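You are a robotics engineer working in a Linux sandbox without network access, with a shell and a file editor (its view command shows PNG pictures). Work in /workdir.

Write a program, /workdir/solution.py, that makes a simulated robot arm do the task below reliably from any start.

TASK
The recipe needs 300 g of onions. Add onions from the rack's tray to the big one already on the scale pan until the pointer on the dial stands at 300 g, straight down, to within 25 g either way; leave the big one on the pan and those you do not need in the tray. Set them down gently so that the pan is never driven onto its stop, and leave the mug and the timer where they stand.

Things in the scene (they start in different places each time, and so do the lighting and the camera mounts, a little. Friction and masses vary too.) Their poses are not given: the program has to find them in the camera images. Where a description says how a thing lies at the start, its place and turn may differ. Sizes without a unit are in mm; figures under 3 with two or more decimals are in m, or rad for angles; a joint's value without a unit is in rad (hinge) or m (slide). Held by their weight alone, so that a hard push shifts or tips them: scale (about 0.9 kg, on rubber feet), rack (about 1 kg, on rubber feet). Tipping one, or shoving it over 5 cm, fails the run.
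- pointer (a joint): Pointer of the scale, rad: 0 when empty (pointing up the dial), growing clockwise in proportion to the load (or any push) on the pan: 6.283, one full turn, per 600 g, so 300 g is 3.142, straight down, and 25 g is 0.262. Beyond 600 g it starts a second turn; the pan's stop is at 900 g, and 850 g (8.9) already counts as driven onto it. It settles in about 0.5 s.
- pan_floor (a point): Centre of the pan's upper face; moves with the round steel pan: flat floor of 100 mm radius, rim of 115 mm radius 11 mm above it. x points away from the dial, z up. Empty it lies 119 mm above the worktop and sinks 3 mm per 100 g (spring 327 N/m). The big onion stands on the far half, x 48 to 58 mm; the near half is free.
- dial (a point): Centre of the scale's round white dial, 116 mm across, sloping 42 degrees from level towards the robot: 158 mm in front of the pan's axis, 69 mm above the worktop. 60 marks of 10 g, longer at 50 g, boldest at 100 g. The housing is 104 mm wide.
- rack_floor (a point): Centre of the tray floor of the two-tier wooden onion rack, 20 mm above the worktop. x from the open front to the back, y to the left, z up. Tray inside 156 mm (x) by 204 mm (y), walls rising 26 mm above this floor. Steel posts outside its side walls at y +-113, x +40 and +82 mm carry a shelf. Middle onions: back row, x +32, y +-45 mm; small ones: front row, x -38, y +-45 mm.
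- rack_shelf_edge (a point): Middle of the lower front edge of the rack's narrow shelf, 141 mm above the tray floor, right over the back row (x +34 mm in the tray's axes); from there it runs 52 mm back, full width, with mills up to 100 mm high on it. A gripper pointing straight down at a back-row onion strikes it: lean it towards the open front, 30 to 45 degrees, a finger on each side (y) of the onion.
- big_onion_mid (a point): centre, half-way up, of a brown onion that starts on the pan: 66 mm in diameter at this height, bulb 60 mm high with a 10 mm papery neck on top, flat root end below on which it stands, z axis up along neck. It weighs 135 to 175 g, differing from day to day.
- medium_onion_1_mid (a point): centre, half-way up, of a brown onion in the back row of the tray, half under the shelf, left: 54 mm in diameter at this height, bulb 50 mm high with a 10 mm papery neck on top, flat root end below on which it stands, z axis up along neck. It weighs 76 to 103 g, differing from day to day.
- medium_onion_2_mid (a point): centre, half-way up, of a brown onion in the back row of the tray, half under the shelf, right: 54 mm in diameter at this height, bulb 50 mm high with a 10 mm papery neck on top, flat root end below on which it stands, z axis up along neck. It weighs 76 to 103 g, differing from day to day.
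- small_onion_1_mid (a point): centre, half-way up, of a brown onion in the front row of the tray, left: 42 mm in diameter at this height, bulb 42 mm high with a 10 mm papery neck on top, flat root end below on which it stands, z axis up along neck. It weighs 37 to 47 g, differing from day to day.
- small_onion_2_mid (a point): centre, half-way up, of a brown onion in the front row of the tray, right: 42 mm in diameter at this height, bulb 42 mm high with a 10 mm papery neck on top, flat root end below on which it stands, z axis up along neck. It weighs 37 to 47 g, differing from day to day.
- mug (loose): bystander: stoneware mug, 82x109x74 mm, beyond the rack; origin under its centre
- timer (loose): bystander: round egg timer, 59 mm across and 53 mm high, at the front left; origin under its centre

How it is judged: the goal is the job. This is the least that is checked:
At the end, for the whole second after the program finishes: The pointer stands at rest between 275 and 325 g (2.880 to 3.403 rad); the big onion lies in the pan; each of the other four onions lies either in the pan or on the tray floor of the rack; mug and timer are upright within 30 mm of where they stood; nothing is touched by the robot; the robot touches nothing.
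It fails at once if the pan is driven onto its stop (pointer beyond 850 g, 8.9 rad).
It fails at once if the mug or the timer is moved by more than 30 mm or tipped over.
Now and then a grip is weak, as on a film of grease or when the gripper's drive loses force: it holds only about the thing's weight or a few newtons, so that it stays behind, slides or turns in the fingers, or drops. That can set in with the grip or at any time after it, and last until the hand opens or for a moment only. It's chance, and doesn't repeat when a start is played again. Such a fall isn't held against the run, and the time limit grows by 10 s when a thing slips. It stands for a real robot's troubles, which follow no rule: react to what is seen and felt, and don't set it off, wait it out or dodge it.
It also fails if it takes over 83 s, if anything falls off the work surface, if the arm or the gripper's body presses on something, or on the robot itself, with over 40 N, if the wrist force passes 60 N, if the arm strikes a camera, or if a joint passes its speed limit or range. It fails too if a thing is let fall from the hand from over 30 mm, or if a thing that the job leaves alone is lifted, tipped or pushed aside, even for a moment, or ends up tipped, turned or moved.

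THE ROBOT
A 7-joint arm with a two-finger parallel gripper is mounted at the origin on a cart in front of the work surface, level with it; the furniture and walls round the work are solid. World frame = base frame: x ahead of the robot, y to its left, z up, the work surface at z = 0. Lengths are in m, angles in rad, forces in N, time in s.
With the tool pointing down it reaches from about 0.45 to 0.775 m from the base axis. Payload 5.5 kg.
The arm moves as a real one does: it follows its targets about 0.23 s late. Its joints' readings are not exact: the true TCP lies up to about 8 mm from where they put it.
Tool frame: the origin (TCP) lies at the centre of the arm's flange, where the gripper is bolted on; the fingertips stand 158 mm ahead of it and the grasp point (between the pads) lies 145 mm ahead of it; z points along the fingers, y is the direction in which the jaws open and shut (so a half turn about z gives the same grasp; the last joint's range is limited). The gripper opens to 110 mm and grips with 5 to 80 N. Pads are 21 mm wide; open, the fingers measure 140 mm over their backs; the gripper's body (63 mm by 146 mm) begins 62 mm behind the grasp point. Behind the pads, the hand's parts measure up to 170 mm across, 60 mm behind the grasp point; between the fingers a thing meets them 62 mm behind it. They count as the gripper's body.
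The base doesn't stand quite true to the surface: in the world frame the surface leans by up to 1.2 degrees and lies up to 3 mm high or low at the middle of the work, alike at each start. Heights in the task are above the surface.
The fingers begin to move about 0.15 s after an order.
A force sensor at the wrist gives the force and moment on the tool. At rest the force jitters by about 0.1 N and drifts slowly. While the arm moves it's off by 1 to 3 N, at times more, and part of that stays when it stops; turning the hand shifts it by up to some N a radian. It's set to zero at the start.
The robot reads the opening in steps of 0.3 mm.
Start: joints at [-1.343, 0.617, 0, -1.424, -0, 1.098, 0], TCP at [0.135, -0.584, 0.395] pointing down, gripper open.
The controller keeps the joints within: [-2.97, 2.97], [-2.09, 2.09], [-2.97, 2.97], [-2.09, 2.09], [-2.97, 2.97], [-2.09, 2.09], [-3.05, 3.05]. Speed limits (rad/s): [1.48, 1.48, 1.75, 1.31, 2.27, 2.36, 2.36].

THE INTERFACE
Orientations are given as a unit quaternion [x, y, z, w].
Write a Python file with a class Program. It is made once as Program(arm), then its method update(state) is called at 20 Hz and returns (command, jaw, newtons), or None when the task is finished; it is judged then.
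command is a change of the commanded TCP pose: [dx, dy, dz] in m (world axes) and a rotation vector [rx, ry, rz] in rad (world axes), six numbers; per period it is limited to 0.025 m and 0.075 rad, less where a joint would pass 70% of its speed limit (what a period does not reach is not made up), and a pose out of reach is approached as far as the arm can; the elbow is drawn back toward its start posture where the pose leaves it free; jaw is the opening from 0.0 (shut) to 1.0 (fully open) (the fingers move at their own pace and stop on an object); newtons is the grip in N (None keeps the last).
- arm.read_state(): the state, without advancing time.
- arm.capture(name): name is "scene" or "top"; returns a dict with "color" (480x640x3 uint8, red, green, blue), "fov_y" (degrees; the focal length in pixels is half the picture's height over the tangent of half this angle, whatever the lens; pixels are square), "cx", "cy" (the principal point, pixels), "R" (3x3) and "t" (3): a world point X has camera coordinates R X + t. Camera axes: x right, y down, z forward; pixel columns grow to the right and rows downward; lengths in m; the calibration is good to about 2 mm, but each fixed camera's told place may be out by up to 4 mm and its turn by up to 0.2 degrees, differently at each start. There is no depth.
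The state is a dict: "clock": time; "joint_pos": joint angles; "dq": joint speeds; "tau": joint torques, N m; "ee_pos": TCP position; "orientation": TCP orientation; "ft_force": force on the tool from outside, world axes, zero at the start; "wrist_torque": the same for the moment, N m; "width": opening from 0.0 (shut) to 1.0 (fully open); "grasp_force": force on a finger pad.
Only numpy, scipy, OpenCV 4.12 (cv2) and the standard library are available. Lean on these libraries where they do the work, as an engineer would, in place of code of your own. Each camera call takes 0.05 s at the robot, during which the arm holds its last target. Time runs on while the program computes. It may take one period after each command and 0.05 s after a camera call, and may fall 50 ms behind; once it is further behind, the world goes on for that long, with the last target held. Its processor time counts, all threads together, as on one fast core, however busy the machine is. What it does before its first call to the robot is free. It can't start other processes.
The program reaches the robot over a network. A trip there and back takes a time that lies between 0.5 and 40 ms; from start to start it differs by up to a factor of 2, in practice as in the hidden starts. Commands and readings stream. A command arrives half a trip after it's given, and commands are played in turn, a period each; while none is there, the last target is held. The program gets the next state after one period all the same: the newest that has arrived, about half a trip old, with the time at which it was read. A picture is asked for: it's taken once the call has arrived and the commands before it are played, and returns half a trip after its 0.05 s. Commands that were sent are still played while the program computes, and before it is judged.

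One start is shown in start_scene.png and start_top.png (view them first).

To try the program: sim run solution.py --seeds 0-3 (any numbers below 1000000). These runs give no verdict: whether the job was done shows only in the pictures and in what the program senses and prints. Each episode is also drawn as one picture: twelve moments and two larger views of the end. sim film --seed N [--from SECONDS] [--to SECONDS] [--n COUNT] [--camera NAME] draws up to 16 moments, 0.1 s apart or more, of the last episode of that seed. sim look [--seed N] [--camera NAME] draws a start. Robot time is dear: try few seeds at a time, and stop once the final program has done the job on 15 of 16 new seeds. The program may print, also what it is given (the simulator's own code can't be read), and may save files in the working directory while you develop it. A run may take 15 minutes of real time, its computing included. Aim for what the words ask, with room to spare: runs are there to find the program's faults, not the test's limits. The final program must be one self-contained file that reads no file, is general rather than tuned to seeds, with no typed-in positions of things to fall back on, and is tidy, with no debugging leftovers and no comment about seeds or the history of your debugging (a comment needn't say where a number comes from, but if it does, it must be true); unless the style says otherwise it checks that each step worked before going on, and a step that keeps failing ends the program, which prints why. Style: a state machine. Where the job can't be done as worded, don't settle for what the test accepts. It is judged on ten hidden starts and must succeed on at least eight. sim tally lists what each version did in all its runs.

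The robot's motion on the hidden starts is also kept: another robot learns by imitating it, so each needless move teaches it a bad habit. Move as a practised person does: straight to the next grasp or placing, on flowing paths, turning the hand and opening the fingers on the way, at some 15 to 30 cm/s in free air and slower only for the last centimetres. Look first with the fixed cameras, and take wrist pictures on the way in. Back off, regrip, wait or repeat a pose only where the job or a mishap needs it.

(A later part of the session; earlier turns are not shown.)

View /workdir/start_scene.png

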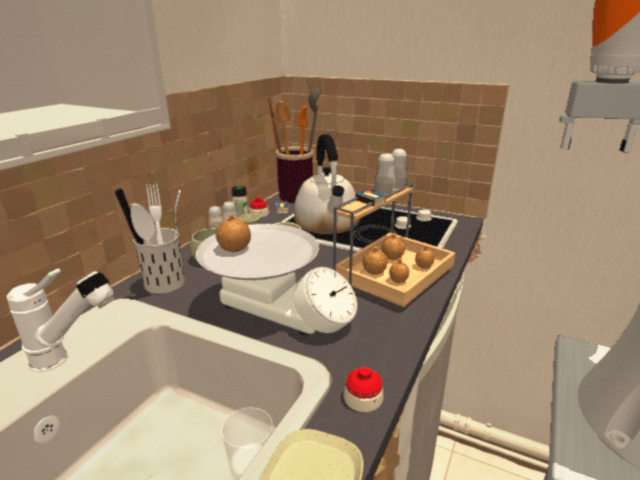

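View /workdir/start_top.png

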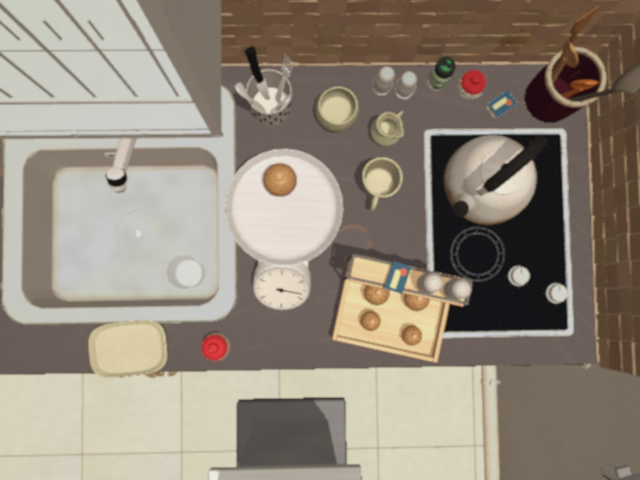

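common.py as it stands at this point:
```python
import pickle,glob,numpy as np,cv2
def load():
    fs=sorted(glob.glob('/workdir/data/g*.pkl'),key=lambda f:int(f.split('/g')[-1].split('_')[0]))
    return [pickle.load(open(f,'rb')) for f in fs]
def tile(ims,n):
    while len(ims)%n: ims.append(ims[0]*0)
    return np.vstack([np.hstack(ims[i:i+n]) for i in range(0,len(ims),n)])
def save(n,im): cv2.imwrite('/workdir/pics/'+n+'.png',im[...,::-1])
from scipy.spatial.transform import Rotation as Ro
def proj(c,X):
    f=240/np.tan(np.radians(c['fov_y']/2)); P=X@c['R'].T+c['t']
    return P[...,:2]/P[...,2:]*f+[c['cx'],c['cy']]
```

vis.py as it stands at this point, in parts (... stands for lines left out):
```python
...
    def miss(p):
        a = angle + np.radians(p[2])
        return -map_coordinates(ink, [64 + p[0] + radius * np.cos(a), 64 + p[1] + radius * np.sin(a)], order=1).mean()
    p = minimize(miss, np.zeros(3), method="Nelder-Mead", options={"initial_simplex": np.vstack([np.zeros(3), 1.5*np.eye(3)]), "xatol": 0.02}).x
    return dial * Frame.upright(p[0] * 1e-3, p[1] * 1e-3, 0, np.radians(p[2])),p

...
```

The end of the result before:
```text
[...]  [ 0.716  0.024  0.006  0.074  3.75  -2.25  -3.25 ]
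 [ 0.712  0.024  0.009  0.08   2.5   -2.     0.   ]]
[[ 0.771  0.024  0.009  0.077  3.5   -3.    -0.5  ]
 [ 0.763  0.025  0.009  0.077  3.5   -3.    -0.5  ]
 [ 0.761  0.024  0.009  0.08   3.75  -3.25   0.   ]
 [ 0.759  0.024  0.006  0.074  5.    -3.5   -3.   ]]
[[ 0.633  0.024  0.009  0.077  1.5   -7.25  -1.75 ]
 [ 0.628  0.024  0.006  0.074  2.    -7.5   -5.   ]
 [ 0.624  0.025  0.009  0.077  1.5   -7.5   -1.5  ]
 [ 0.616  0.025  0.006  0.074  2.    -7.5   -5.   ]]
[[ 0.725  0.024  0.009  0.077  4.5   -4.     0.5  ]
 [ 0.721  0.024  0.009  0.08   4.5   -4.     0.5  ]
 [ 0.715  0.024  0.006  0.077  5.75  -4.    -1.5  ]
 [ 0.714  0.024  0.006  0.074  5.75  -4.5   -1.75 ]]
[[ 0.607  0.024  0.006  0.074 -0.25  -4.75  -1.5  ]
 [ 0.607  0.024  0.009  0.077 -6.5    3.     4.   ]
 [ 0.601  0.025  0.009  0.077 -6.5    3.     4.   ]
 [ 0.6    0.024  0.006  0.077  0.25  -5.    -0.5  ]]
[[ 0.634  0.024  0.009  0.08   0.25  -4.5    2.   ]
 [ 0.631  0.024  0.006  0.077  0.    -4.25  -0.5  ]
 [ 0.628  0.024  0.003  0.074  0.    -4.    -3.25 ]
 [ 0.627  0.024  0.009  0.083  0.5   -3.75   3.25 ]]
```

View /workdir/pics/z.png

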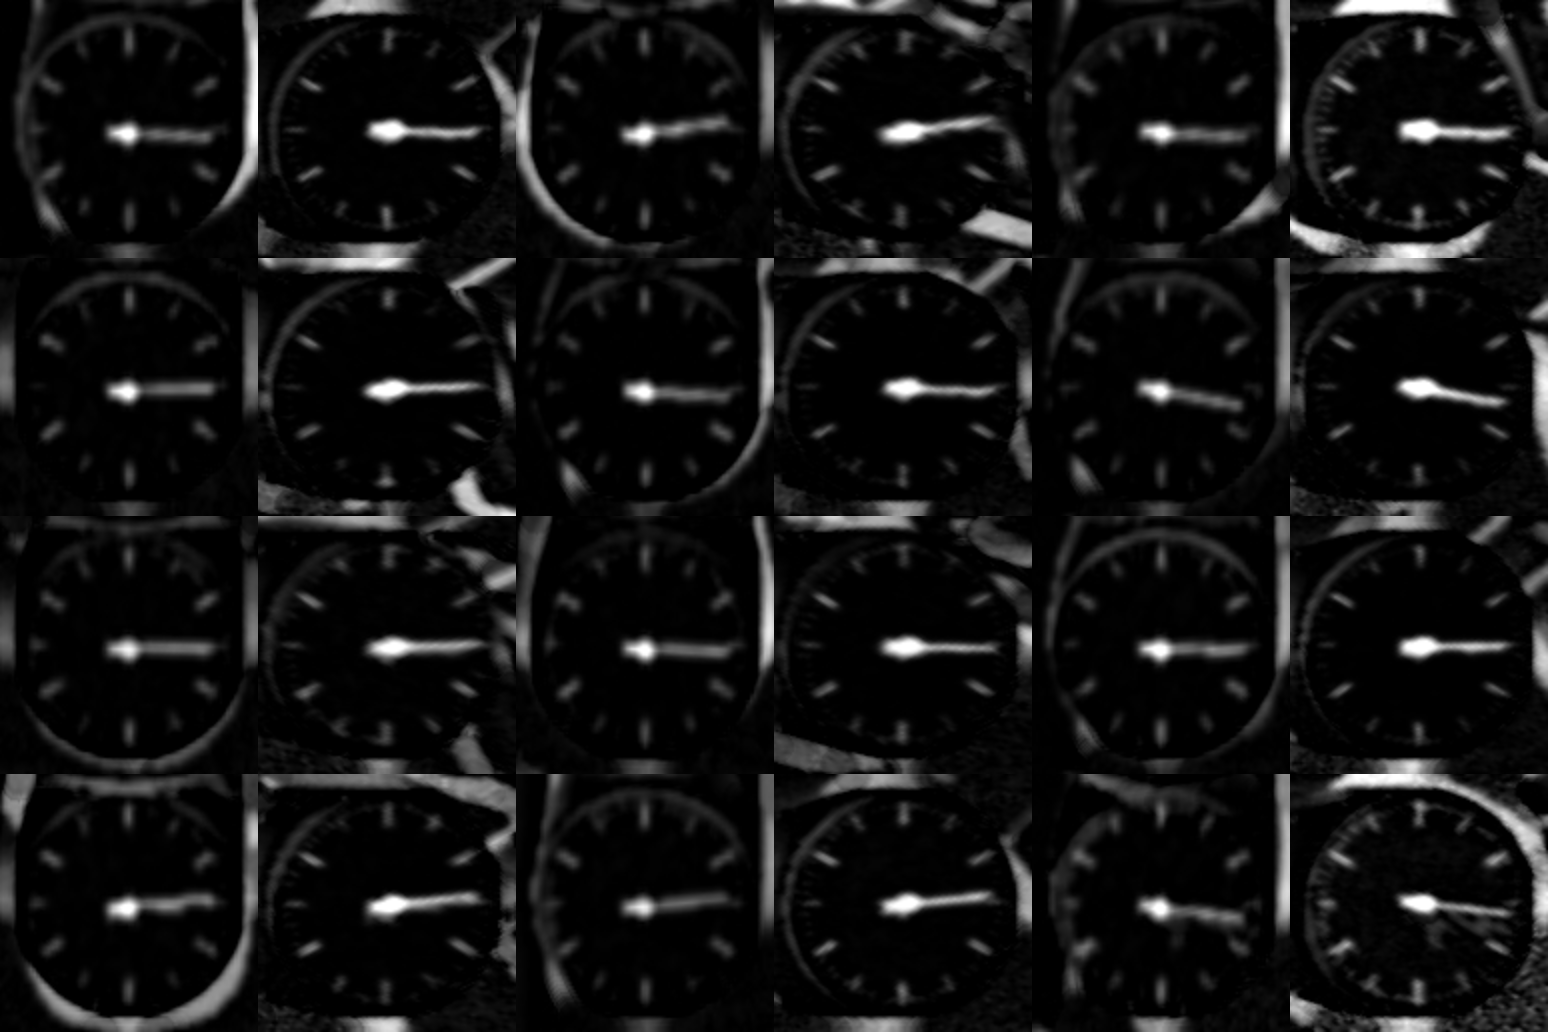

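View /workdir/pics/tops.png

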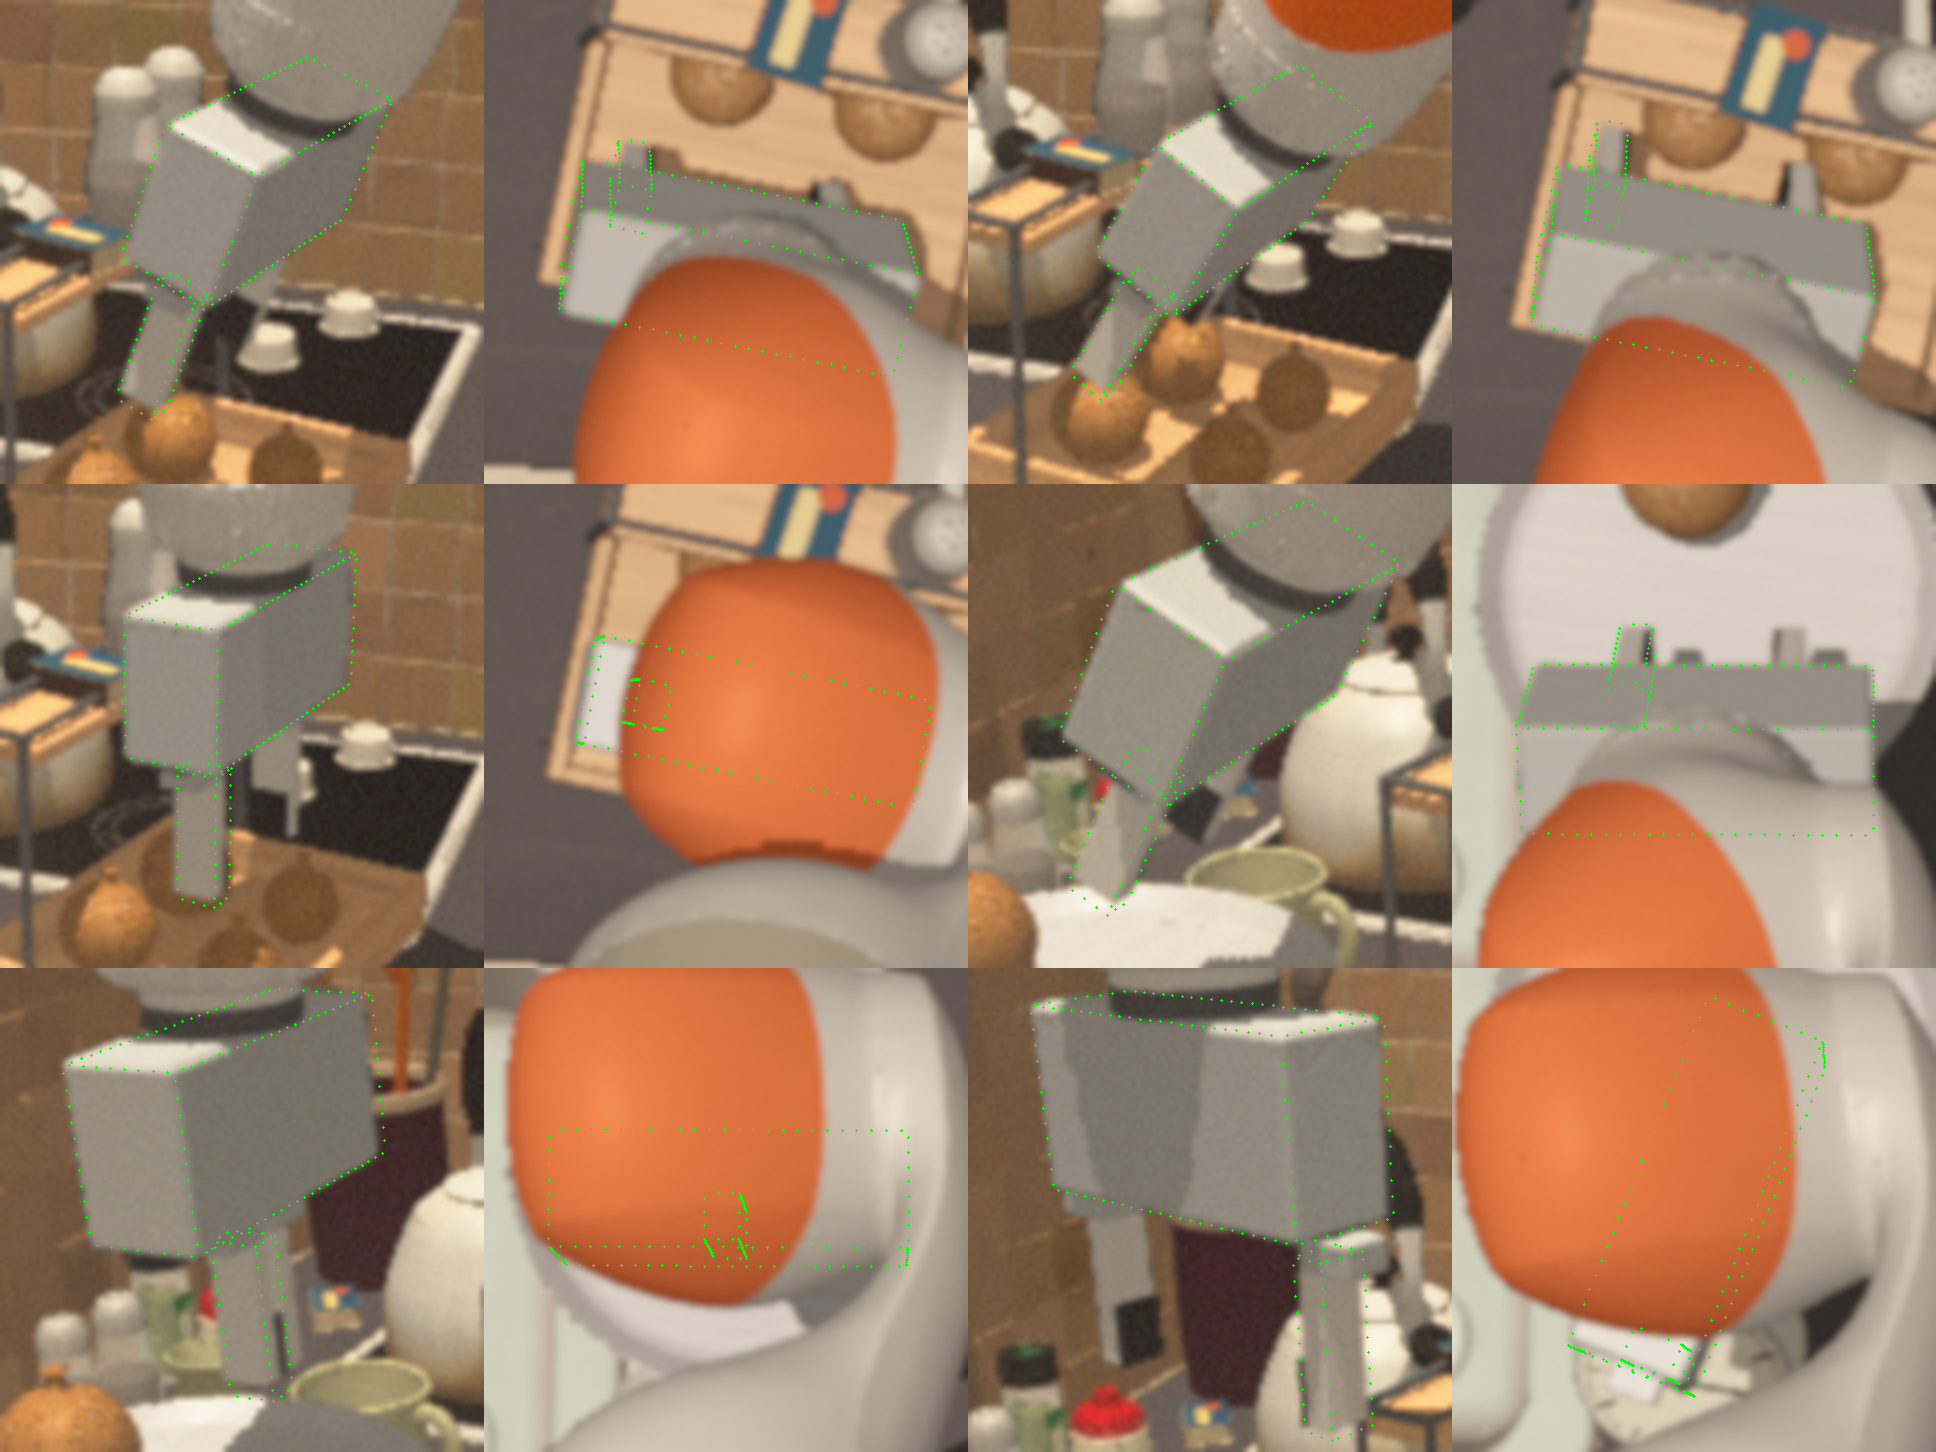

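```bash
cd /workdir; cat > solution.py <<'E'
"""Weigh out 300 g of onions: move onions from the rack's tray to the scale pan.

The two fixed cameras give the scale, the rack and the onions; the hand is sighted in the
same cameras just before the first grasp, which takes out the error of the joint readings.
The dial tells when an onion has touched the pan and which onion to fetch next.

A hand pose is [x, y, z, yaw, lean]: the grasp point, the heading of the fingers and their
lean from the vertical. The jaws always shut horizontally. Units are m, rad, N and grams.
"""
import itertools
from dataclasses import dataclass
from enum import Enum, auto

import cv2
import numpy as np
from scipy.interpolate import BSpline
from scipy.ndimage import map_coordinates
from scipy.optimize import minimize
from scipy.spatial.transform import Rotation

cv2.setNumThreads(1)

# The job
LOWEST, HIGHEST = 275, 325
ENOUGH = 278                      # from here on, one more small onion might overshoot
MAX_FAILURES = 4                  # in a row

# The scale and the rack; heights are above the worktop
PAN_HEIGHT, PAN_RIM, PAN_FLOOR_RADIUS, PAN_RADIUS = 0.119, 0.011, 0.100, 0.116
PAN_SINK = 3e-5                   # per gram
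GRAMS_PER_TURN = 600
POINTER_HEIGHT = 0.004            # above the dial's face
TRAY_BOTTOM, TRAY_FLOOR, TRAY_TOP, TRAY_WALL = 0.014, 0.020, 0.046, 0.008
TRAY_INSIDE = np.array([0.078, 0.102])
SHELF = ([0.030, -0.117, 0.161], [0.088, 0.117, 0.190])
MILLS = ([0.036, -0.113, 0.161], [0.084, 0.000, 0.270])

# The robot
PERIOD = 0.05
GRASP_DEPTH, TIP_DEPTH, WRIST_DEPTH = 0.145, 0.158, -0.126    # along the tool's z axis
FULL_OPENING, FINGER_THICKNESS, FINGER_WIDTH = 0.110, 0.015, 0.021
HOUSING = ([-0.024, -0.073, 0.010], [0.024, 0.073, 0.078])
SHOULDER = np.array([0, 0, 0.36])
NEAREST_WRIST, FARTHEST_WRIST = 0.43, 0.79                    # from the shoulder
GRIP_FORCE, BUMP_FORCE = 25.0, 8.0
CRUISE_SPEED, CREEP_SPEED, TURN_RATE = 0.28, 0.03, 0.7


@dataclass(frozen=True)
class Kind:
    name: str
    radius: float
    mid_height: float
    lightest: float
    heaviest: float
    count: int

    @property
    def typical(self):
        return (self.lightest + self.heaviest) / 2


BIG = Kind("big", 0.033, 0.030, 135, 175, 1)
MEDIUM = Kind("medium", 0.027, 0.025, 76, 103, 2)
SMALL = Kind("small", 0.021, 0.021, 37, 47, 2)
KINDS = (BIG, MEDIUM, SMALL)


@dataclass(eq=False)
class Onion:
    kind: Kind
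    centre: np.ndarray
    place: str                    # "pan", "tray" or "worktop"


class Failure(Exception):
    """The job cannot go on."""


class Mishap(Exception):
    """A step went wrong, but can be tried again after a fresh look."""


# ---------------------------------------------------------------- geometry

class Frame:
    """An origin and three axes (the columns of a rotation matrix)."""

    def __init__(self, origin, axes=np.eye(3)):
        self.origin, self.axes = np.array(origin, float), axes

    @classmethod
    def upright(cls, x, y, z, yaw):
        return cls([x, y, z], Rotation.from_euler("z", yaw).as_matrix())

    @property
    def yaw(self):
        return np.arctan2(self.axes[1, 0], self.axes[0, 0])

    def world(self, points):
        return np.asarray(points) @ self.axes.T + self.origin

    def local(self, points):
        return (np.asarray(points) - self.origin) @ self.axes

    def __mul__(self, inner):
        return Frame(self.world(inner.origin), self.axes @ inner.axes)


# In the scale's frame: x runs up the dial, y to its left, z out of its face.
DIAL = Frame([-0.158, 0, 0.069], Rotation.from_euler("y", -42, degrees=True).as_matrix())


def grid(*values):
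    """All combinations of the values, one to a row."""
    return np.stack(np.meshgrid(*values, indexing="ij"), -1).reshape(-1, len(values))


def circle(radius, z, count=90):
    """Points and tangents of a level circle."""
    a = np.linspace(0, 2 * np.pi, count, endpoint=False)
    return (np.column_stack([radius * np.cos(a), radius * np.sin(a), np.full(count, z)]),
            np.column_stack([-np.sin(a), np.cos(a), np.zeros(count)]))


def box_edges(low, high, eye, outline_only=False, spacing=0.005):
    """Points and tangents on those edges of a box that face the eye."""
    corner = np.array([low, high], float)
    facing = np.array([eye < corner[0], eye > corner[1]], int)
    points, tangents = [], []
    for axis, i, j in itertools.product(range(3), (0, 1), (0, 1)):
        a, b = (axis + 1) % 3, (axis + 2) % 3
        faces = facing[i, a] + facing[j, b]
        if faces == 1 or (faces == 2 and not outline_only):
            along = np.arange(corner[0, axis] + spacing / 2, corner[1, axis], spacing)
            points.append(np.roll(grid(along, corner[i, a], corner[j, b]), axis, 1))
            tangents.append(np.tile(np.eye(3)[axis], (len(along), 1)))
    return np.vstack(points), np.vstack(tangents)


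def pan_floor(grams):
    return PAN_HEIGHT - grams * PAN_SINK


def bearing(point):
    return np.arctan2(point[..., 1], point[..., 0])


# ---------------------------------------------------------------- seeing

class View:
    """A picture with its camera. `shift` (pixels) corrects the camera's told aim."""

    def __init__(self, shot, shift=(0, 0)):
        self.color = shot["color"].astype(np.float32)
        self.camera = Frame(-shot["R"].T @ shot["t"], shot["R"].T)
        self.focal = len(self.color) / 2 / np.tan(np.radians(shot["fov_y"]) / 2)
        self.centre = np.array([shot["cx"], shot["cy"]]) + shift

    def project(self, points):
        p = self.camera.local(points)
        return p[..., :2] / p[..., 2:] * self.focal + self.centre

    def at_height(self, pixel, z):
        ray = self.camera.axes @ np.append((pixel - self.centre) / self.focal, 1)
        return self.camera.origin + ray * (z - self.camera.origin[2]) / ray[2]

    def size(self, length, point):
        """How many pixels a length at that point spans."""
        return self.focal * length / self.camera.local(point)[2]

    def mask(self, points):
        """1 inside the convex outline of the points, 0 elsewhere."""
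        hull = cv2.convexHull(np.rint(self.project(points)).astype(np.int32))
        return cv2.fillConvexPoly(np.zeros(self.color.shape[:2], np.float32), hull, 1)

    def grey(self):
        return cv2.cvtColor(self.color, cv2.COLOR_RGB2GRAY)

    def yellowness(self):
        return cv2.transform(self.color, np.array([[0.5, 0.5, -1]]))

    def redness(self):
        color = cv2.GaussianBlur(self.color, (0, 0), 0.8) + 4
        return np.log(color[..., 0] / color[..., 1])


def sample(image, pixels):
    return cv2.remap(image, pixels.astype(np.float32), None, cv2.INTER_LINEAR,
                     borderMode=cv2.BORDER_REPLICATE)


def peak(scores):
    """Place (column, row; finer than a pixel) and height of a score map's maximum."""
    _, best, _, pixel = cv2.minMaxLoc(scores)
    patch = cv2.getRectSubPix(scores, (3, 3), pixel)
    weights = (patch - 0.6 * best).clip(0) + 1e-9
    return pixel + np.array([weights.sum(0), weights.sum(1)]) @ [-1, 0, 1] / weights.sum(), best


def ring_scores(image, radius, contrast, visible=None):
    """For each pixel, how much (up to 1) it looks like the centre of a brighter disc."""
    visible = np.ones_like(image) if visible is None else visible
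    gx, gy = (cv2.Sobel(image, -1, *order, scale=1 / 8) for order in ((1, 0), (0, 1)))
    weight = visible / np.sqrt(gx * gx + gy * gy + contrast ** 2)
    y, x = np.mgrid[-int(radius) - 2:int(radius) + 3, -int(radius) - 2:int(radius) + 3]
    distance = np.hypot(x, y).clip(1)
    ring = (1.2 - abs(distance - radius)).clip(0, 1)
    ring /= ring.sum()
    inward = (cv2.filter2D(gx * weight, -1, -ring * x / distance)
              + cv2.filter2D(gy * weight, -1, -ring * y / distance))
    return inward / cv2.filter2D(visible, -1, ring).clip(0.35)


def fit_edges(outlines, to_pixels, guess, span, steps=13):
    """Search guess +- span for the parameters that lay a model's edges on the pictures' edges.

    An outline is (view, image, points, tangents), and to_pixels(parameters, view, points)
    projects it. Returns the parameters and the mean edge strength (0 to 1).
    """
    guess, span = np.array(guess, float), np.array(span, float)
    pitch = 0.25
    offsets = np.arange(-14, 14 + pitch, pitch)
    profiles, slopes = [], []
    for view, image, points, tangents in outlines:
        pixels = to_pixels(guess, view, points)
        along = to_pixels(guess, view, points + 1e-3 * tangents) - pixels
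        along /= np.linalg.norm(along, axis=1, keepdims=True)
        normal = along[:, ::-1] * [1, -1]
        across = pixels[:, None] + offsets[:, None] * normal[:, None]
        values = sum(sample(image, across + k * along[:, None]) for k in (-1, 0, 1)) / 3
        values = cv2.GaussianBlur(values, (13, 1), 2.0)
        rise = np.linalg.norm(np.atleast_3d(np.gradient(values, pitch, axis=1)), axis=2)
        profiles.append(rise / (rise + 20))
        slopes.append(np.column_stack([((to_pixels(guess + d, view, points) - pixels) * normal).sum(1)
                                       for d in np.diag(span)]))
    profiles, slopes = np.vstack(profiles), np.vstack(slopes)
    best, width = np.zeros(len(span)), 1.0
    for count in (steps, 5, 5, 5):
        trials = best + width * grid(*[np.linspace(-1, 1, count)] * len(span))
        index = np.rint((trials @ slopes.T - offsets[0]) / pitch).astype(int)
        scores = profiles[np.arange(len(profiles)), index.clip(0, len(offsets) - 1)].mean(1)
        best, width = trials[scores.argmax()], width * 2 / (count - 1)
    return guess + best * span, scores.max()


def locate_scale(top, scene):
    """The scale's frame, and the shift that brings the scene camera into line with the top one."""
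    grey = top.grey()
    z = pan_floor(BIG.typical) + PAN_RIM
    rim = circle(PAN_RADIUS, z)
    pixel, score = peak(ring_scores(grey, top.size(PAN_RADIUS, top.at_height(top.centre, z)), 4))
    if score < 0.35:
        raise Failure("the scale's pan is not to be seen")
    (x, y), _ = fit_edges([(top, top.color, *rim)], lambda p, view, q: view.project(q + [*p, 0]),
                          top.at_height(pixel, z)[:2], [0.005, 0.005])
    shift, _ = fit_edges([(scene, scene.color, *rim)], lambda p, view, q: view.project(q + [x, y, 0]) + p,
                         [0, 0], [8, 8], 17)

    def hub_contrast(yaw):
        dial = Frame.upright(x, y, 0, yaw) * DIAL
        face, hub = (sample(grey, top.project(dial.world(circle(r, POINTER_HEIGHT, 30)[0]))[None])
                     for r in (0.025, 0.003))
        return np.sort(face[0])[6] - hub.mean()

    return Frame.upright(x, y, 0, max(np.radians(np.arange(-45, 45, 0.5)), key=hub_contrast)), shift


def locate_rack(top, scene):
    """The rack's frame, at the height of the worktop: its place from above, its height from the side."""
    half = TRAY_INSIDE + TRAY_WALL
    wood, cell = top.yellowness(), 0.004
    xs, ys = np.arange(0.25, 0.95, cell), np.arange(-0.6, 0.5, cell)
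    plan = sample(wood, top.project(grid(xs, ys, TRAY_TOP)).reshape(len(xs), len(ys), 2))
    patch = grid(*[np.arange(-42, 43) * cell] * 2, 0).reshape(85, 85, 3)
    matches = []
    for yaw in np.radians(np.arange(-60, 61, 4)):
        outside = (abs(Frame.upright(0, 0, 0, yaw).local(patch)[..., :2]) - half).max(2)
        band, around = abs(outside + 0.015) < 0.015, abs(outside - 0.01) < 0.01
        (column, row), score = peak(cv2.filter2D(plan, -1, band / band.sum() - around / around.sum()))
        matches.append((score, xs[0] + row * cell, ys[0] + column * cell, yaw))
    _, x, y, yaw = max(matches)

    def outline(view):
        eye = Frame.upright(x, y, 0, yaw).local(view.camera.origin)
        points, tangents = box_edges([*-half, TRAY_BOTTOM], [*half, TRAY_TOP], eye, outline_only=True)
        return points[points[:, 0] < 0.02], tangents[points[:, 0] < 0.02]

    for span in ([0.02, 0.012, 0.08], [0.003, 0.003, 0.02]):
        (x, y, yaw), score = fit_edges(
            [(top, wood, *outline(top))],
            lambda p, view, q: view.project(Frame.upright(p[0], p[1], 0, p[2]).world(q)), [x, y, yaw], span)
    if score < 0.25:
        raise Failure("the rack is not to be seen")
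    (z, _), _ = fit_edges(
        [(scene, scene.yellowness(), *outline(scene))],
        lambda p, view, q: view.project(Frame.upright(x + p[1], y, p[0], yaw).world(q)), [0, 0], [0.008, 0.004])
    return Frame.upright(x, y, z, yaw)


def locate_bystanders(top):
    """Solids round whatever looks like the mug (with its handle, any way round) or the timer."""
    solids = []
    for image, contrast, radius, level, extent, height in (
            (top.grey(), 4, 0.041, 0.074, 0.068, 0.074), (top.redness(), 0.1, 0.027, 0.03, 0.031, 0.053)):
        size = top.size(radius, top.at_height(top.centre, level))
        scores = ring_scores(image, size, contrast)
        if image.max() < 10:
            scores *= image > 0.75
        while (found := peak(scores))[1] > 0.6:
            x, y, _ = top.at_height(found[0], level)
            solids.append(Solid(Frame([x, y, 0]), [0, 0, 0], [0, 0, height], extent))
            cv2.circle(scores, np.rint(found[0]).astype(int), int(2 * size), 0, -1)
    return solids


def find_onions(top, scale, rack, grams):
    """The onions that can be seen from above: in the pan, in the tray or on the worktop nearby."""
    redness = top.redness()
    shelf = np.maximum(*(top.mask(rack.world(grid(*zip(*box)))) for box in (SHELF, MILLS)))
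    pan = top.mask(scale.world(circle(PAN_RADIUS, pan_floor(grams) + PAN_RIM)[0]))
    low = 1 - cv2.dilate(np.maximum(shelf, pan), np.ones((3, 3)))
    middle = (scale.origin + rack.origin) / 2
    nearby = top.mask(middle + circle(0.3, 0)[0])
    on_pan = top.mask(scale.world(circle(PAN_FLOOR_RADIUS, pan_floor(grams) + SMALL.mid_height)[0]))
    column, row, columns, rows = cv2.boundingRect(nearby.astype(np.uint8))
    crop = np.s_[row:row + rows, column:column + columns]
    levels = {"pan": (pan_floor(grams), pan, on_pan), "low": (rack.origin[2] + 0.01, low, nearby * (1 - on_pan))}

    scores = {}
    for kind, level in itertools.product(KINDS, levels):
        floor, visible, region = levels[level]
        size = top.size(kind.radius, middle + [0, 0, floor + kind.mid_height])
        disc = cv2.getStructuringElement(cv2.MORPH_ELLIPSE, (2 * int(0.8 * size) + 1,) * 2)
        skin = (cv2.filter2D((redness * visible)[crop], -1, disc)
                / cv2.filter2D(visible[crop], -1, disc).clip(1))
        scores[kind, level] = (ring_scores(redness[crop], size, 0.015, visible[crop])
                               * region[crop] * (skin > 0.3) * (skin < 0.55))
    del scores[BIG, "low"]

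    onions = []
    while scores:
        kind, level = max(scores, key=lambda key: scores[key].max())
        pixel, score = peak(scores[kind, level])
        if score < 0.5:
            break
        for place, floor in (("pan", pan_floor(grams)), ("tray", rack.origin[2] + TRAY_FLOOR),
                             ("worktop", rack.origin[2])):
            centre = top.at_height(pixel + [column, row], floor + kind.mid_height)
            if {"pan": level == "pan", "tray": all(abs(rack.local(centre)[:2]) < TRAY_INSIDE), "worktop": True}[place]:
                break
        onions.append(Onion(kind, centre, place))
        onions[-1].score = score
        for other in scores.values():
            cv2.circle(other, np.rint(pixel).astype(int), int(top.size(kind.radius + 0.012, centre)), 0, -1)
        if sum(onion.kind is kind for onion in onions) == kind.count:
            scores = {key: value for key, value in scores.items() if key[0] is not kind}
    return onions


def hand_offset(sightings):
    """Where the cameras see the hand, less where the joints put it; from (view, tool, opening)."""
    outlines = []
    for view, tool, opening in sightings:
        eye = tool.local(view.camera.origin)
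        parts = [box_edges(*HOUSING, eye)]
        for inner in (opening / 2, -opening / 2 - FINGER_THICKNESS):
            parts.append(box_edges([-FINGER_WIDTH / 2, inner, 0.1],
                                   [FINGER_WIDTH / 2, inner + FINGER_THICKNESS, TIP_DEPTH], eye, True))
        points, tangents = (np.vstack(part) for part in zip(*parts))
        outlines.append((view, view.color, tool.world(points), tangents @ tool.axes.T))
    return fit_edges(outlines, lambda p, view, q: view.project(q + p), [0, 0, 0], [0.016] * 3, 15)


class Dial:
    """Reads the pointer in a fixed camera's pictures, against the dial's own marks."""

    HALF = 64                     # of the straightened picture, at 1 mm to the pixel

    def __init__(self, view, scale):
        frame = scale * DIAL
        span = np.arange(-self.HALF, self.HALF + 1) * 1e-3

        def pixels(height):
            return view.project(frame.world(grid(span, span, height))).reshape(len(span), len(span), 2)

        self.pixels = pixels(0)
        marks = cv2.GaussianBlur(self.ink(view).clip(0, 0.3), (0, 0), 1.0)
        radius, angle = grid(np.arange(44, 53), np.radians(np.arange(0, 360, 30))).T
        boldness = 2 + np.cos(6 * angle)

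        def miss(fit):
            return -self.look_up(marks, fit, radius * np.cos(angle), radius * np.sin(angle)) @ boldness

        start = min(grid(np.arange(-8, 9, 2.0), np.arange(-8, 9, 2.0), 0, 0), key=miss)
        self.fit = minimize(miss, start, method="Nelder-Mead", options={
            "initial_simplex": start + np.vstack([np.zeros(4), np.eye(4)]), "xatol": 0.03}).x
        self.pixels = pixels(POINTER_HEIGHT)

    def ink(self, view):
        """The straightened dial: 0 on blank paper, up to 1 on thin dark lines."""
        face = sample(view.grey(), self.pixels)
        paper = cv2.morphologyEx(face, cv2.MORPH_CLOSE, cv2.getStructuringElement(cv2.MORPH_ELLIPSE, (15, 15)))
        return 1 - face / paper.clip(1)

    def look_up(self, image, fit, up, right):
        """Values at points of the dial (mm); fit is its offset (mm) and its axes' skews (per cent)."""
        return map_coordinates(image, [self.HALF + fit[0] + up + fit[2] / 100 * right,
                                       self.HALF + fit[1] - right + fit[3] / 100 * up], order=1)

    def read(self, view):
        """Grams on the dial (within one turn), or None if no pointer stands out."""
        ink = self.ink(view)

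        def strip(angle, along, across):
            return self.look_up(ink, self.fit, along * np.cos(angle) - across * np.sin(angle),
                                along * np.sin(angle) + across * np.cos(angle))

        along, across = np.arange(10, 42), np.arange(-5, 5.1, 0.5)
        rays = np.median(strip(np.radians(np.arange(360))[:, None], along, 0), axis=1)
        if rays.max() < 0.12:
            return None
        angle = np.radians(rays.argmax())
        darkness = strip(angle, along[:, None], across) ** 3 + 1e-9
        middle = darkness @ across / darkness.sum(1)
        slope_alone, slope_from_hub = np.polyfit(along, middle, 1)[0], middle @ along / (along @ along)
        self.dbg = (angle + np.array([slope_alone, slope_from_hub])) * 300 / np.pi, rays.max()
        return (angle + (slope_alone + slope_from_hub) / 2) / (2 * np.pi) % 1 * GRAMS_PER_TURN


# ---------------------------------------------------------------- planning

@dataclass
class Solid:
    """A box, widened by `radius` in its x-y plane and by `swell` all round; with `wall`, only its sides."""
    frame: Frame
    low: list
    high: list
    radius: float = 0.0
    swell: float = 0.0
    wall: float = 0.0

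    def distance(self, points):
        low, high = np.array(self.low), np.array(self.high)
        x, y, z = np.abs(self.frame.local(points) - (low + high) / 2).T - (high - low)[:, None] / 2
        flat = np.sqrt(x.clip(0) ** 2 + y.clip(0) ** 2) + np.minimum(np.maximum(x, y), 0) - self.radius
        if self.wall:
            flat = abs(flat) - self.wall / 2
        return np.sqrt(flat.clip(0) ** 2 + z.clip(0) ** 2) + np.minimum(np.maximum(flat, z), 0) - self.swell


def furniture(scale, rack, grams):
    """The worktop, the rack and the scale as solids."""
    wall, floor = TRAY_INSIDE + TRAY_WALL / 2, pan_floor(grams)
    return [
        Solid(rack, [-1, -1, -0.1], [1, 1, 0]),
        Solid(rack, [*-wall, 0], [*wall, TRAY_FLOOR]),
        Solid(rack, [*-wall, 0], [*wall, TRAY_TOP], wall=TRAY_WALL),
        *(Solid(rack, [0.040, y, 0], [0.082, y, SHELF[1][2]], 0.003) for y in (-0.113, 0.113)),
        Solid(rack, *SHELF),
        Solid(rack, *MILLS),
        Solid(scale, [-0.13, -0.052, 0], [0.08, 0.052, 0.095]),
        Solid(scale * DIAL, [0, 0, -0.06], [0, 0, 0.005], 0.063),
        Solid(scale, [0, 0, floor - 0.005], [0, 0, floor], PAN_FLOOR_RADIUS + 0.008),
        Solid(scale, [0, 0, floor + 0.003], [0, 0, floor + PAN_RIM], PAN_RADIUS - 0.004, wall=0.008)]


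def onion_solid(onion):
    return Solid(Frame(onion.centre), [0, 0, 0], [0, 0, 0.007], swell=onion.kind.radius)


def hand_rotation(poses):
    return Rotation.from_euler("ZY", np.stack([poses[..., 3], np.pi - poses[..., 4]], -1))


def backed_off(poses, distance):
    """The poses drawn back along the fingers."""
    result = np.array(poses)
    result[..., :3] -= hand_rotation(result).apply([0, 0, distance])
    return result


def wrist_distance(poses):
    return np.linalg.norm(backed_off(poses, GRASP_DEPTH - WRIST_DEPTH)[..., :3] - SHOULDER, axis=-1)


def within_reach(poses, nearest=NEAREST_WRIST):
    """The poses with no more lean than keeps the wrist away from the shoulder and the elbow off its limit."""
    length, span = GRASP_DEPTH - WRIST_DEPTH, poses[..., :3] - SHOULDER
    ahead = span[..., 0] * np.cos(poses[..., 3]) + span[..., 1] * np.sin(poses[..., 3])
    cosine = (nearest ** 2 - length ** 2 - (span ** 2).sum(-1)) / (2 * length * np.hypot(ahead, span[..., 2]))
    most = np.arccos(cosine.clip(-1, 1)) - np.arctan2(ahead, span[..., 2])
    result = np.array(poses)
    result[..., 4] = np.where(cosine > -1, np.minimum(poses[..., 4], most), poses[..., 4])
    return result


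def clearances(poses, opening, solids, held=None):
    """Gap between the hand, taken as a set of balls, and each solid: a row for each pose."""
    finger = (opening + FINGER_THICKNESS) / 2
    balls = np.vstack([
        grid([-0.004, 0.004], [-finger, finger], [0.151, 0.137, 0.120, 0.103], FINGER_THICKNESS / 2),
        grid(0, [-finger - 0.012, finger + 0.012], 0.084, 0.018),
        grid([-0.016, 0.016], np.linspace(-0.065, 0.065, 7), [0.018, 0.045, 0.072], 0.017),
        [[0, 0, -0.035, 0.058], [0, 0, WRIST_DEPTH, 0.09]],
        *([[0, 0, GRASP_DEPTH, held.radius]] if held else [])])
    points = (balls[:, :3] - [0, 0, GRASP_DEPTH]) @ hand_rotation(poses).as_matrix().transpose(0, 2, 1)
    points = (points + poses[:, None, :3]).reshape(-1, 3)
    return np.column_stack([(solid.distance(points).reshape(len(poses), -1) - balls[:, 3]).min(1)
                            for solid in solids])


def crowding(gaps):
    """A cost that grows steeply as gaps close."""
    return np.exp(-gaps / 0.007).sum(-1)


def plan_grasp(onion, rack, solids):
    """The pose and the opening that take the onion with most room, or None if there is no room."""
    under_shelf = onion.place == "tray" and rack.local(onion.centre)[0] > 0
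    heading = rack.yaw if onion.place == "tray" else bearing(onion.centre)
    usual_lean = np.radians(32 if under_shelf else 10)
    searches = [(np.arange(-10, 11, 10), np.degrees(usual_lean) + np.array([-5, 0, 5])),
                (np.arange(-105, 106, 15), np.arange(-45, 61, 15))]
    for (turns, leans), least_gap in zip(searches, (0.003, 0.001)):
        poses = within_reach(grid(*onion.centre + [0, 0, 0.002], heading + np.radians(turns), np.radians(leans)))
        poses = poses[(wrist_distance(poses) < FARTHEST_WRIST) & (poses[:, 4] > -0.8)]
        if not len(poses):
            continue
        way_in = np.vstack([backed_off(poses, distance) for distance in (0, 0.025, 0.06)])
        options = []
        for play in (0.010, 0.015, 0.020, 0.028):
            opening = 2 * onion.kind.radius + play
            gaps = clearances(way_in, opening, solids).reshape(3, len(poses), -1).min(0)
            cost = crowding(gaps) + 0.4 * abs(poses[:, 3] - heading) + 0.8 * abs(poses[:, 4] - usual_lean)
            options += [(cost[i], opening, i) for i in np.flatnonzero(gaps.min(1) > least_gap)]
        if options:
            _, opening, best = min(options)
            return poses[best], opening
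    return None


def plan_placing(kind, lean, height, opening, scale, solids):
    """The pose that stands an onion on a free part of the pan, filling it from the left."""
    spots = grid(*[np.arange(-0.072, 0.073, 0.012)] * 2, height)
    spots = spots[np.hypot(spots[:, 0], spots[:, 1]) < PAN_FLOOR_RADIUS - kind.radius]
    spots = spots[np.min([solid.distance(scale.world(spots)) for solid in solids], 0) > 0.015]
    turns = np.repeat(np.radians([-25, 0, 25]), len(spots))
    spots = np.tile(spots, (3, 1))
    poses = within_reach(np.column_stack([scale.world(spots), scale.yaw + turns, np.full_like(turns, lean)]))
    gaps = clearances(poses, opening, solids, kind)
    cost = crowding(gaps) + 0.15 * abs(turns) + spots[:, :2] @ [1.5, -2.0]
    cost += 100 * (wrist_distance(poses) > FARTHEST_WRIST)
    return poses[cost.argmin()]


def curve(controls, count=80):
    """A smooth run of poses from the first control pose to the last, rounding those between."""
    controls = np.array(controls)
    controls[1:-1] = within_reach(controls[1:-1], NEAREST_WRIST + 0.005)
    degree = min(2, len(controls) - 1)
    knots = np.r_[[0] * degree, np.linspace(0, 1, len(controls) - degree + 1), [1] * degree]
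    return BSpline(knots, controls, degree)(np.linspace(0, 1, count))


def distances(path):
    return np.r_[0, np.linalg.norm(np.diff(path[:, :3], axis=0), axis=1).cumsum()]


def plan_path(leaving, arriving, opening, solids, held=None):
    """The shortest roomy curve that starts along the poses `leaving` and ends along `arriving`."""
    candidates = []
    for share, inward, up in grid([0.2, 0.5, 0.8], [0, 0.025, 0.05, 0.08], [0, 0.025, 0.05, 0.08, 0.12, 0.18]):
        via = leaving[-1] + share * (arriving[0] - leaving[-1])
        via[:3] += [-inward * np.cos(bearing(via)), -inward * np.sin(bearing(via)), up]
        controls = [*leaving, via, *arriving]
        legs = np.linalg.norm(np.diff(controls, axis=0)[:, :3], axis=1)
        candidates.append((legs.sum() + 0.05 * abs(share - 0.5), controls))
    best = (np.inf, None, None)
    for length, controls in sorted(candidates, key=lambda candidate: candidate[0]):
        if length > best[0]:
            break
        path = curve(controls)
        s = distances(path)
        checked = np.searchsorted(s, np.linspace(0.2, 0.8, 3) * s[-1] if s[-1] < 0.08
                                  else np.arange(0.035, s[-1] - 0.02, 0.015))
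        gaps = clearances(path[checked], opening, solids, held).min(1)
        wanted = (0.2 * np.minimum(s, s[-1] - s)[checked]).clip(0, 0.02)
        cost = length + 12 * (wanted - gaps).clip(0).max()
        if cost < best[0] and wrist_distance(path).min() > NEAREST_WRIST - 0.012:
            best = (cost, path, gaps.min())
    if best[1] is None or best[2] < 0:
        raise Failure("there is no free way for the hand")
    return best[1]


def timed(path, end_speed=CREEP_SPEED):
    """The path as one pose per period: easing in and out, slower in bends and while the hand turns fast."""
    s = distances(path)
    step = np.diff(s).clip(1e-6)
    heading = np.diff(path[:, :3], axis=0) / step[:, None]
    bend = np.linalg.norm(np.gradient(heading, axis=0), axis=1) / step
    turn = np.linalg.norm(np.diff(path[:, 3:], axis=0), axis=1) / step
    limit = np.minimum(np.sqrt(0.9 / bend.clip(1e-6)), TURN_RATE / turn.clip(1e-6)).clip(0, CRUISE_SPEED)
    limit[[0, -1]] = np.minimum(limit[[0, -1]], [CREEP_SPEED, end_speed])
    middle = s[:-1] + step / 2
    speed = (limit + 3.5 * abs(middle - middle[:, None])).min(1)
    clock = np.r_[0, (step / speed).cumsum()]
    times = np.linspace(0, clock[-1], int(clock[-1] / PERIOD) + 2)[1:]
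    return np.column_stack([np.interp(times, clock, column) for column in path.T])


# ---------------------------------------------------------------- acting

class Hand:
    """Turns poses in the cameras' frame into commands. Its generators yield one command per period."""

    def __init__(self, state):
        self.state = state
        self.offset = np.zeros(3)
        self.opening = FULL_OPENING
        self.take_stock()

    @staticmethod
    def tool(state):
        return Frame(state["ee_pos"], Rotation.from_quat(state["orientation"]).as_matrix())

    def position(self):
        """The grasp point as measured."""
        return self.tool(self.state).world([0, 0, GRASP_DEPTH]) + self.offset

    def width(self):
        return self.state["width"] * FULL_OPENING

    def take_stock(self):
        """With the arm at rest, take its measured pose as the commanded one."""
        tool = self.tool(self.state)
        self.target = tool.origin, Rotation.from_matrix(tool.axes)
        yaw = np.arctan2(-tool.axes[0, 1], tool.axes[1, 1])
        self.pose = np.r_[self.position(), yaw, np.arctan2(tool.axes[2, 0], -tool.axes[2, 2])]

    def correct(self, offset):
        self.pose = self.pose + np.r_[offset - self.offset, 0, 0]
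        self.offset = offset

    def command(self, pose):
        rotation = hand_rotation(pose)
        origin = pose[:3] - self.offset - rotation.apply([0, 0, GRASP_DEPTH])
        change = np.r_[origin - self.target[0], (rotation * self.target[1].inv()).as_rotvec()]
        self.pose, self.target = pose, (origin, rotation)
        return change, self.opening / FULL_OPENING, GRIP_FORCE

    def wait(self, seconds, until=lambda: False):
        """Hold still; returns whether `until` came true in time."""
        end = self.state["clock"] + seconds
        while not until():
            if self.state["clock"] >= end:
                return False
            yield self.command(self.pose)
        return True

    def follow(self, path, end_speed=CREEP_SPEED, check=lambda: None):
        force = self.state["ft_force"]
        for pose in timed(path, end_speed):
            check()
            if np.linalg.norm(self.state["ft_force"] - force) > BUMP_FORCE:
                self.pose = np.r_[self.position(), self.pose[3:]]
                raise Mishap("the hand bumped into something")
            yield self.command(pose)


class State(Enum):
    LOOK = auto()
    CHOOSE = auto()
    REACH = auto()
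    SIGHT_HAND = auto()
    GRIP = auto()
    CARRY = auto()
    SET_DOWN = auto()
    RELEASE = auto()
    WEIGH = auto()
    RECOVER = auto()
    LOOK_AGAIN = auto()
    DONE = auto()


class Program:
    """The state machine. Each state is a generator that yields commands and returns the next state."""

    def __init__(self, arm):
        self.arm = arm
        self.hand = self.steps = None
        self.hand_sighted = False
        self.failures = 0
        self.held = None

    def update(self, state):
        if self.steps is None:
            self.hand, self.steps = Hand(state), self.run()
        self.hand.state = state
        return next(self.steps, None)

    def run(self):
        handlers = {State.LOOK: self.look, State.CHOOSE: self.choose, State.REACH: self.reach,
                    State.SIGHT_HAND: self.sight_hand, State.GRIP: self.grip, State.CARRY: self.carry,
                    State.SET_DOWN: self.set_down, State.RELEASE: self.release, State.WEIGH: self.weigh,
                    State.RECOVER: self.recover, State.LOOK_AGAIN: self.look_again}
        state = State.LOOK
        while state is not State.DONE:
            try:
                state = yield from handlers[state]()
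            except Mishap as mishap:
                self.report(f"{state.name}: {mishap}")
                self.failures += 1
                state = State.RECOVER
            except Failure as failure:
                self.report(f"giving up in {state.name}: {failure}")
                return
        self.report(f"done, the dial shows {self.grams:.0f} g")

    # -- helpers

    def report(self, text):
        print(f"{self.hand.state['clock']:5.1f} s  {text}")

    def view(self, name):
        return View(self.arm.capture(name), self.scene_shift if name == "scene" else (0, 0))

    def solids(self, without=None):
        return (furniture(self.scale, self.rack, self.grams) + self.bystanders
                + [onion_solid(onion) for onion in self.onions if onion is not without])

    def steady_reading(self):
        """The dial's reading once two pictures in a row agree."""
        last = None
        for _ in range(20):
            grams = self.dial.read(self.view("scene"))
            if grams is not None and last is not None and abs(grams - last) < 1.5:
                return (grams + last) / 2
            last = grams
            yield self.hand.command(self.hand.pose)
        raise Failure("the pointer cannot be read or does not come to rest")

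    def check_hold(self):
        if self.hand.width() < self.held_width - 0.012:
            raise Mishap(f"the {self.onion.kind.name} onion slipped out")

    # -- states

    def look(self):
        top, shot = View(self.arm.capture("top")), self.arm.capture("scene")
        self.scale, self.scene_shift = locate_scale(top, View(shot))
        scene = View(shot, self.scene_shift)
        self.rack = locate_rack(top, scene)
        self.bystanders = locate_bystanders(top)
        self.dial = Dial(scene, self.scale)
        self.grams = yield from self.steady_reading()
        self.onions = find_onions(top, self.scale, self.rack, self.grams)
        self.report(f"{len(self.onions)} onions seen, the dial shows {self.grams:.0f} g")
        return State.CHOOSE

    def choose(self):
        """An onion that fell on the worktop, else the biggest that cannot overshoot, nearest the scale."""
        yield from ()
        if self.grams > HIGHEST:
            raise Failure(f"there is too much on the pan: {self.grams:.0f} g")
        strays = [onion for onion in self.onions if onion.place == "worktop"]
        if self.grams >= ENOUGH and not strays:
            return State.DONE
        fitting = [onion for onion in strays or self.onions if onion.place != "pan"
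                   and self.grams + onion.kind.heaviest <= HIGHEST - (2 if onion.kind is MEDIUM else 0)]
        fitting.sort(key=lambda onion: (-onion.kind.radius, np.linalg.norm(onion.centre - self.scale.origin)))
        for onion in fitting:
            plan = plan_grasp(onion, self.rack, self.solids())
            if plan:
                self.onion, (self.grasp, self.hand.opening) = onion, plan
                return State.REACH
        raise Failure("the onion on the worktop cannot be put on the pan" if strays
                      else f"no suitable onion can be grasped, the dial shows {self.grams:.0f} g")

    def reach(self):
        """Go to the onion; the first time only to just short of it."""
        way_in = (0.085, 0.04, 0) if self.hand_sighted else (0.11, 0.06)
        path = plan_path([self.hand.pose], [within_reach(backed_off(self.grasp, d)) for d in way_in],
                         self.hand.opening, self.solids())
        yield from self.hand.follow(path)
        return State.GRIP if self.hand_sighted else State.SIGHT_HAND

    def sight_hand(self):
        """Measure the hand's true place in the cameras and go on to the onion."""
        for _ in range(3):
            sightings = []
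            for name in ("top", "scene"):
                view = self.view(name)
                sightings.append((view, Hand.tool(self.arm.read_state()), self.hand.width()))
            offset, score = hand_offset(sightings)
            if score > 0.22:
                break
            yield from self.hand.wait(0.2)
        else:
            raise Failure("the hand cannot be made out in the pictures")
        self.hand.correct(offset)
        self.hand_sighted = True
        yield from self.hand.follow(curve([self.hand.pose, *(backed_off(self.grasp, d) for d in (0.042, 0.025, 0))]))
        return State.GRIP

    def grip(self):
        hand, kind = self.hand, self.onion.kind
        if not (yield from hand.wait(1.0, lambda: np.linalg.norm(hand.position() - self.grasp[:3]) < 0.004)):
            raise Mishap("the hand did not get to the onion")
        hand.opening = 0.0
        yield hand.command(hand.pose)
        self.plan_carry()
        yield from hand.wait(1.0, lambda: hand.state["grasp_force"] > 0.6 * GRIP_FORCE)
        self.held_width = hand.width()
        if not -0.008 < self.held_width - 2 * kind.radius < 0.014:
            raise Mishap(f"the fingers shut to {self.held_width * 1000:.0f} mm on the {kind.name} onion")
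        return State.CARRY

    def plan_carry(self):
        kind, solids = self.onion.kind, self.solids(without=self.onion)
        height = pan_floor(self.grams) + kind.mid_height + self.grasp[2] - self.onion.centre[2]
        self.release_opening = 2 * kind.radius + 0.014
        self.spot = plan_placing(kind, self.grasp[4], height, self.release_opening, self.scale, solids)
        self.carry_path = plan_path([backed_off(self.grasp, d) for d in (0, 0.025, 0.095)],
                                    [self.spot + [0, 0, up, 0, 0] for up in (0.05, 0.012)],
                                    2 * kind.radius, solids, kind)

    def carry(self):
        yield from self.hand.follow(self.carry_path, check=self.check_hold)
        return State.SET_DOWN

    def set_down(self):
        """Lower the onion until the pointer starts to move, then by as much as its weight sinks the pan."""
        hand = self.hand
        while hand.position()[2] > self.spot[2] - 0.012:
            self.check_hold()
            reading = self.dial.read(self.view("scene"))
            hand.state = self.arm.read_state()
            load = 0 if reading is None else (reading - self.grams + 50) % GRAMS_PER_TURN - 50
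            if load > 12:
                z = hand.position()[2] - (self.onion.kind.typical - min(load, 250)) * PAN_SINK
                yield hand.command(np.r_[hand.pose[:2], z, hand.pose[3:]])
                return State.RELEASE
            yield hand.command(np.r_[hand.pose[:2], max(hand.pose[2] - 0.002, self.spot[2] - 0.014), hand.pose[3:]])
        raise Mishap("the pointer did not answer to the onion")

    def release(self):
        hand = self.hand
        hand.opening = max(self.release_opening, self.held_width + 0.01)
        if not (yield from hand.wait(1.0, lambda: hand.width() > hand.opening - 0.004)):
            raise Mishap("the fingers did not open")
        self.onion.centre, self.onion.place = self.spot[:3], "pan"
        yield from hand.follow(curve([hand.pose, backed_off(hand.pose, 0.06)]), end_speed=0.08)
        return State.WEIGH

    def weigh(self):
        kind, before = self.onion.kind, self.grams
        self.grams = yield from self.steady_reading()
        if not kind.lightest - 8 < self.grams - before < kind.heaviest + 8:
            raise Mishap(f"the dial went from {before:.0f} to {self.grams:.0f} g with a {kind.name} onion")
        self.report(f"{kind.name} onion added, the dial shows {self.grams:.0f} g")
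        self.failures = 0
        return State.CHOOSE

    def recover(self):
        """Come to rest, let go and draw the fingers clear."""
        hand = self.hand
        yield from hand.wait(0.5)
        hand.take_stock()
        if self.failures > MAX_FAILURES:
            raise Failure(f"{self.failures} tries in a row went wrong")
        hand.opening = max(hand.width(), 2 * self.onion.kind.radius + 0.012)
        yield from hand.wait(0.6, lambda: hand.width() > hand.opening - 0.004)
        return State.LOOK_AGAIN

    def look_again(self):
        """Find the onions afresh once they lie still, moving aside if the arm hides one."""
        hand = self.hand
        self.onions = find_onions(self.view("top"), self.scale, self.rack, self.grams)
        if len(self.onions) < sum(kind.count for kind in KINDS):
            yaw = bearing(self.rack.origin) - 0.25
            aside = np.array([0.49 * np.cos(yaw), 0.49 * np.sin(yaw), 0.22, yaw, 0])
            leaving = [hand.pose, backed_off(hand.pose, 0.06)]
            yield from hand.follow(plan_path(leaving, [aside], hand.opening, self.solids()[:11]), end_speed=0.08)
        for _ in range(12):
            yield from hand.wait(0.25)
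            earlier, self.onions = self.onions, find_onions(self.view("top"), self.scale, self.rack, self.grams)
            if all(any(np.linalg.norm(onion.centre - other.centre) < 0.0015 for other in earlier)
                   for onion in self.onions):
                break
        self.grams = yield from self.steady_reading()
        self.report(", ".join(f"{onion.kind.name} in {onion.place}" for onion in self.onions))
        return State.CHOOSE
E
cat > t7.py <<'E'
from common import *
from solution import *
import time,sys
np.set_printoptions(suppress=True,linewidth=220,precision=3)
D=load();A=[];B=[]
def draw(v,pts,box,k=3):
    x0,y0,x1,y1=box
    im=cv2.resize(v.color[y0:y1,x0:x1].astype(np.uint8),None,fx=k,fy=k,interpolation=cv2.INTER_CUBIC)
    for u in pts: cv2.circle(im,tuple(np.round((u-[x0,y0]+.5)*k-.5).astype(int)),1,(0,255,0),-1)
    return im
def setup(d):
    top=View(d['top']);S,sh=locate_scale(top,View(d['scene']));sc=View(d['scene'],sh);R=locate_rack(top,sc)
    by=locate_bystanders(top);dl=Dial(sc,S);g=dl.read(sc);on=find_onions(top,S,R,g)
    return top,sc,S,R,by,dl,g,on
if __name__=='__main__':
  for d in D:
    t=time.process_time(); top,sc,S,R,by,dl,g,on=setup(d); t=time.process_time()-t
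    dt=Dial(top,S);gt=dt.read(top)
    print('%.2fs'%t,S.origin,round(S.yaw,3),R.origin,round(R.yaw,3),'g %.1f %.1f'%(g,gt),dl.dbg[0],dt.dbg[0],dl.fit,dt.fit,[b.frame.origin[:2] for b in by])
    print('    ',[(o.kind.name[0],o.place,round(o.score,2),tuple(np.round((R if o.place!='pan' else S).local(o.centre)[:2]*1e3).tolist())) for o in on])
    for v,L,box in ((top,A,(220,140,460,360)),(sc,B,(180,190,460,330))):
        L.append(draw(v,np.vstack([v.project(o.centre)+circle(v.size(o.kind.radius,o.centre),0,24)[0][:,:2] for o in on]),box,2))
  save('tops',tile(A,4));save('scenes',tile(B,3))
E
python3 t7.py
```

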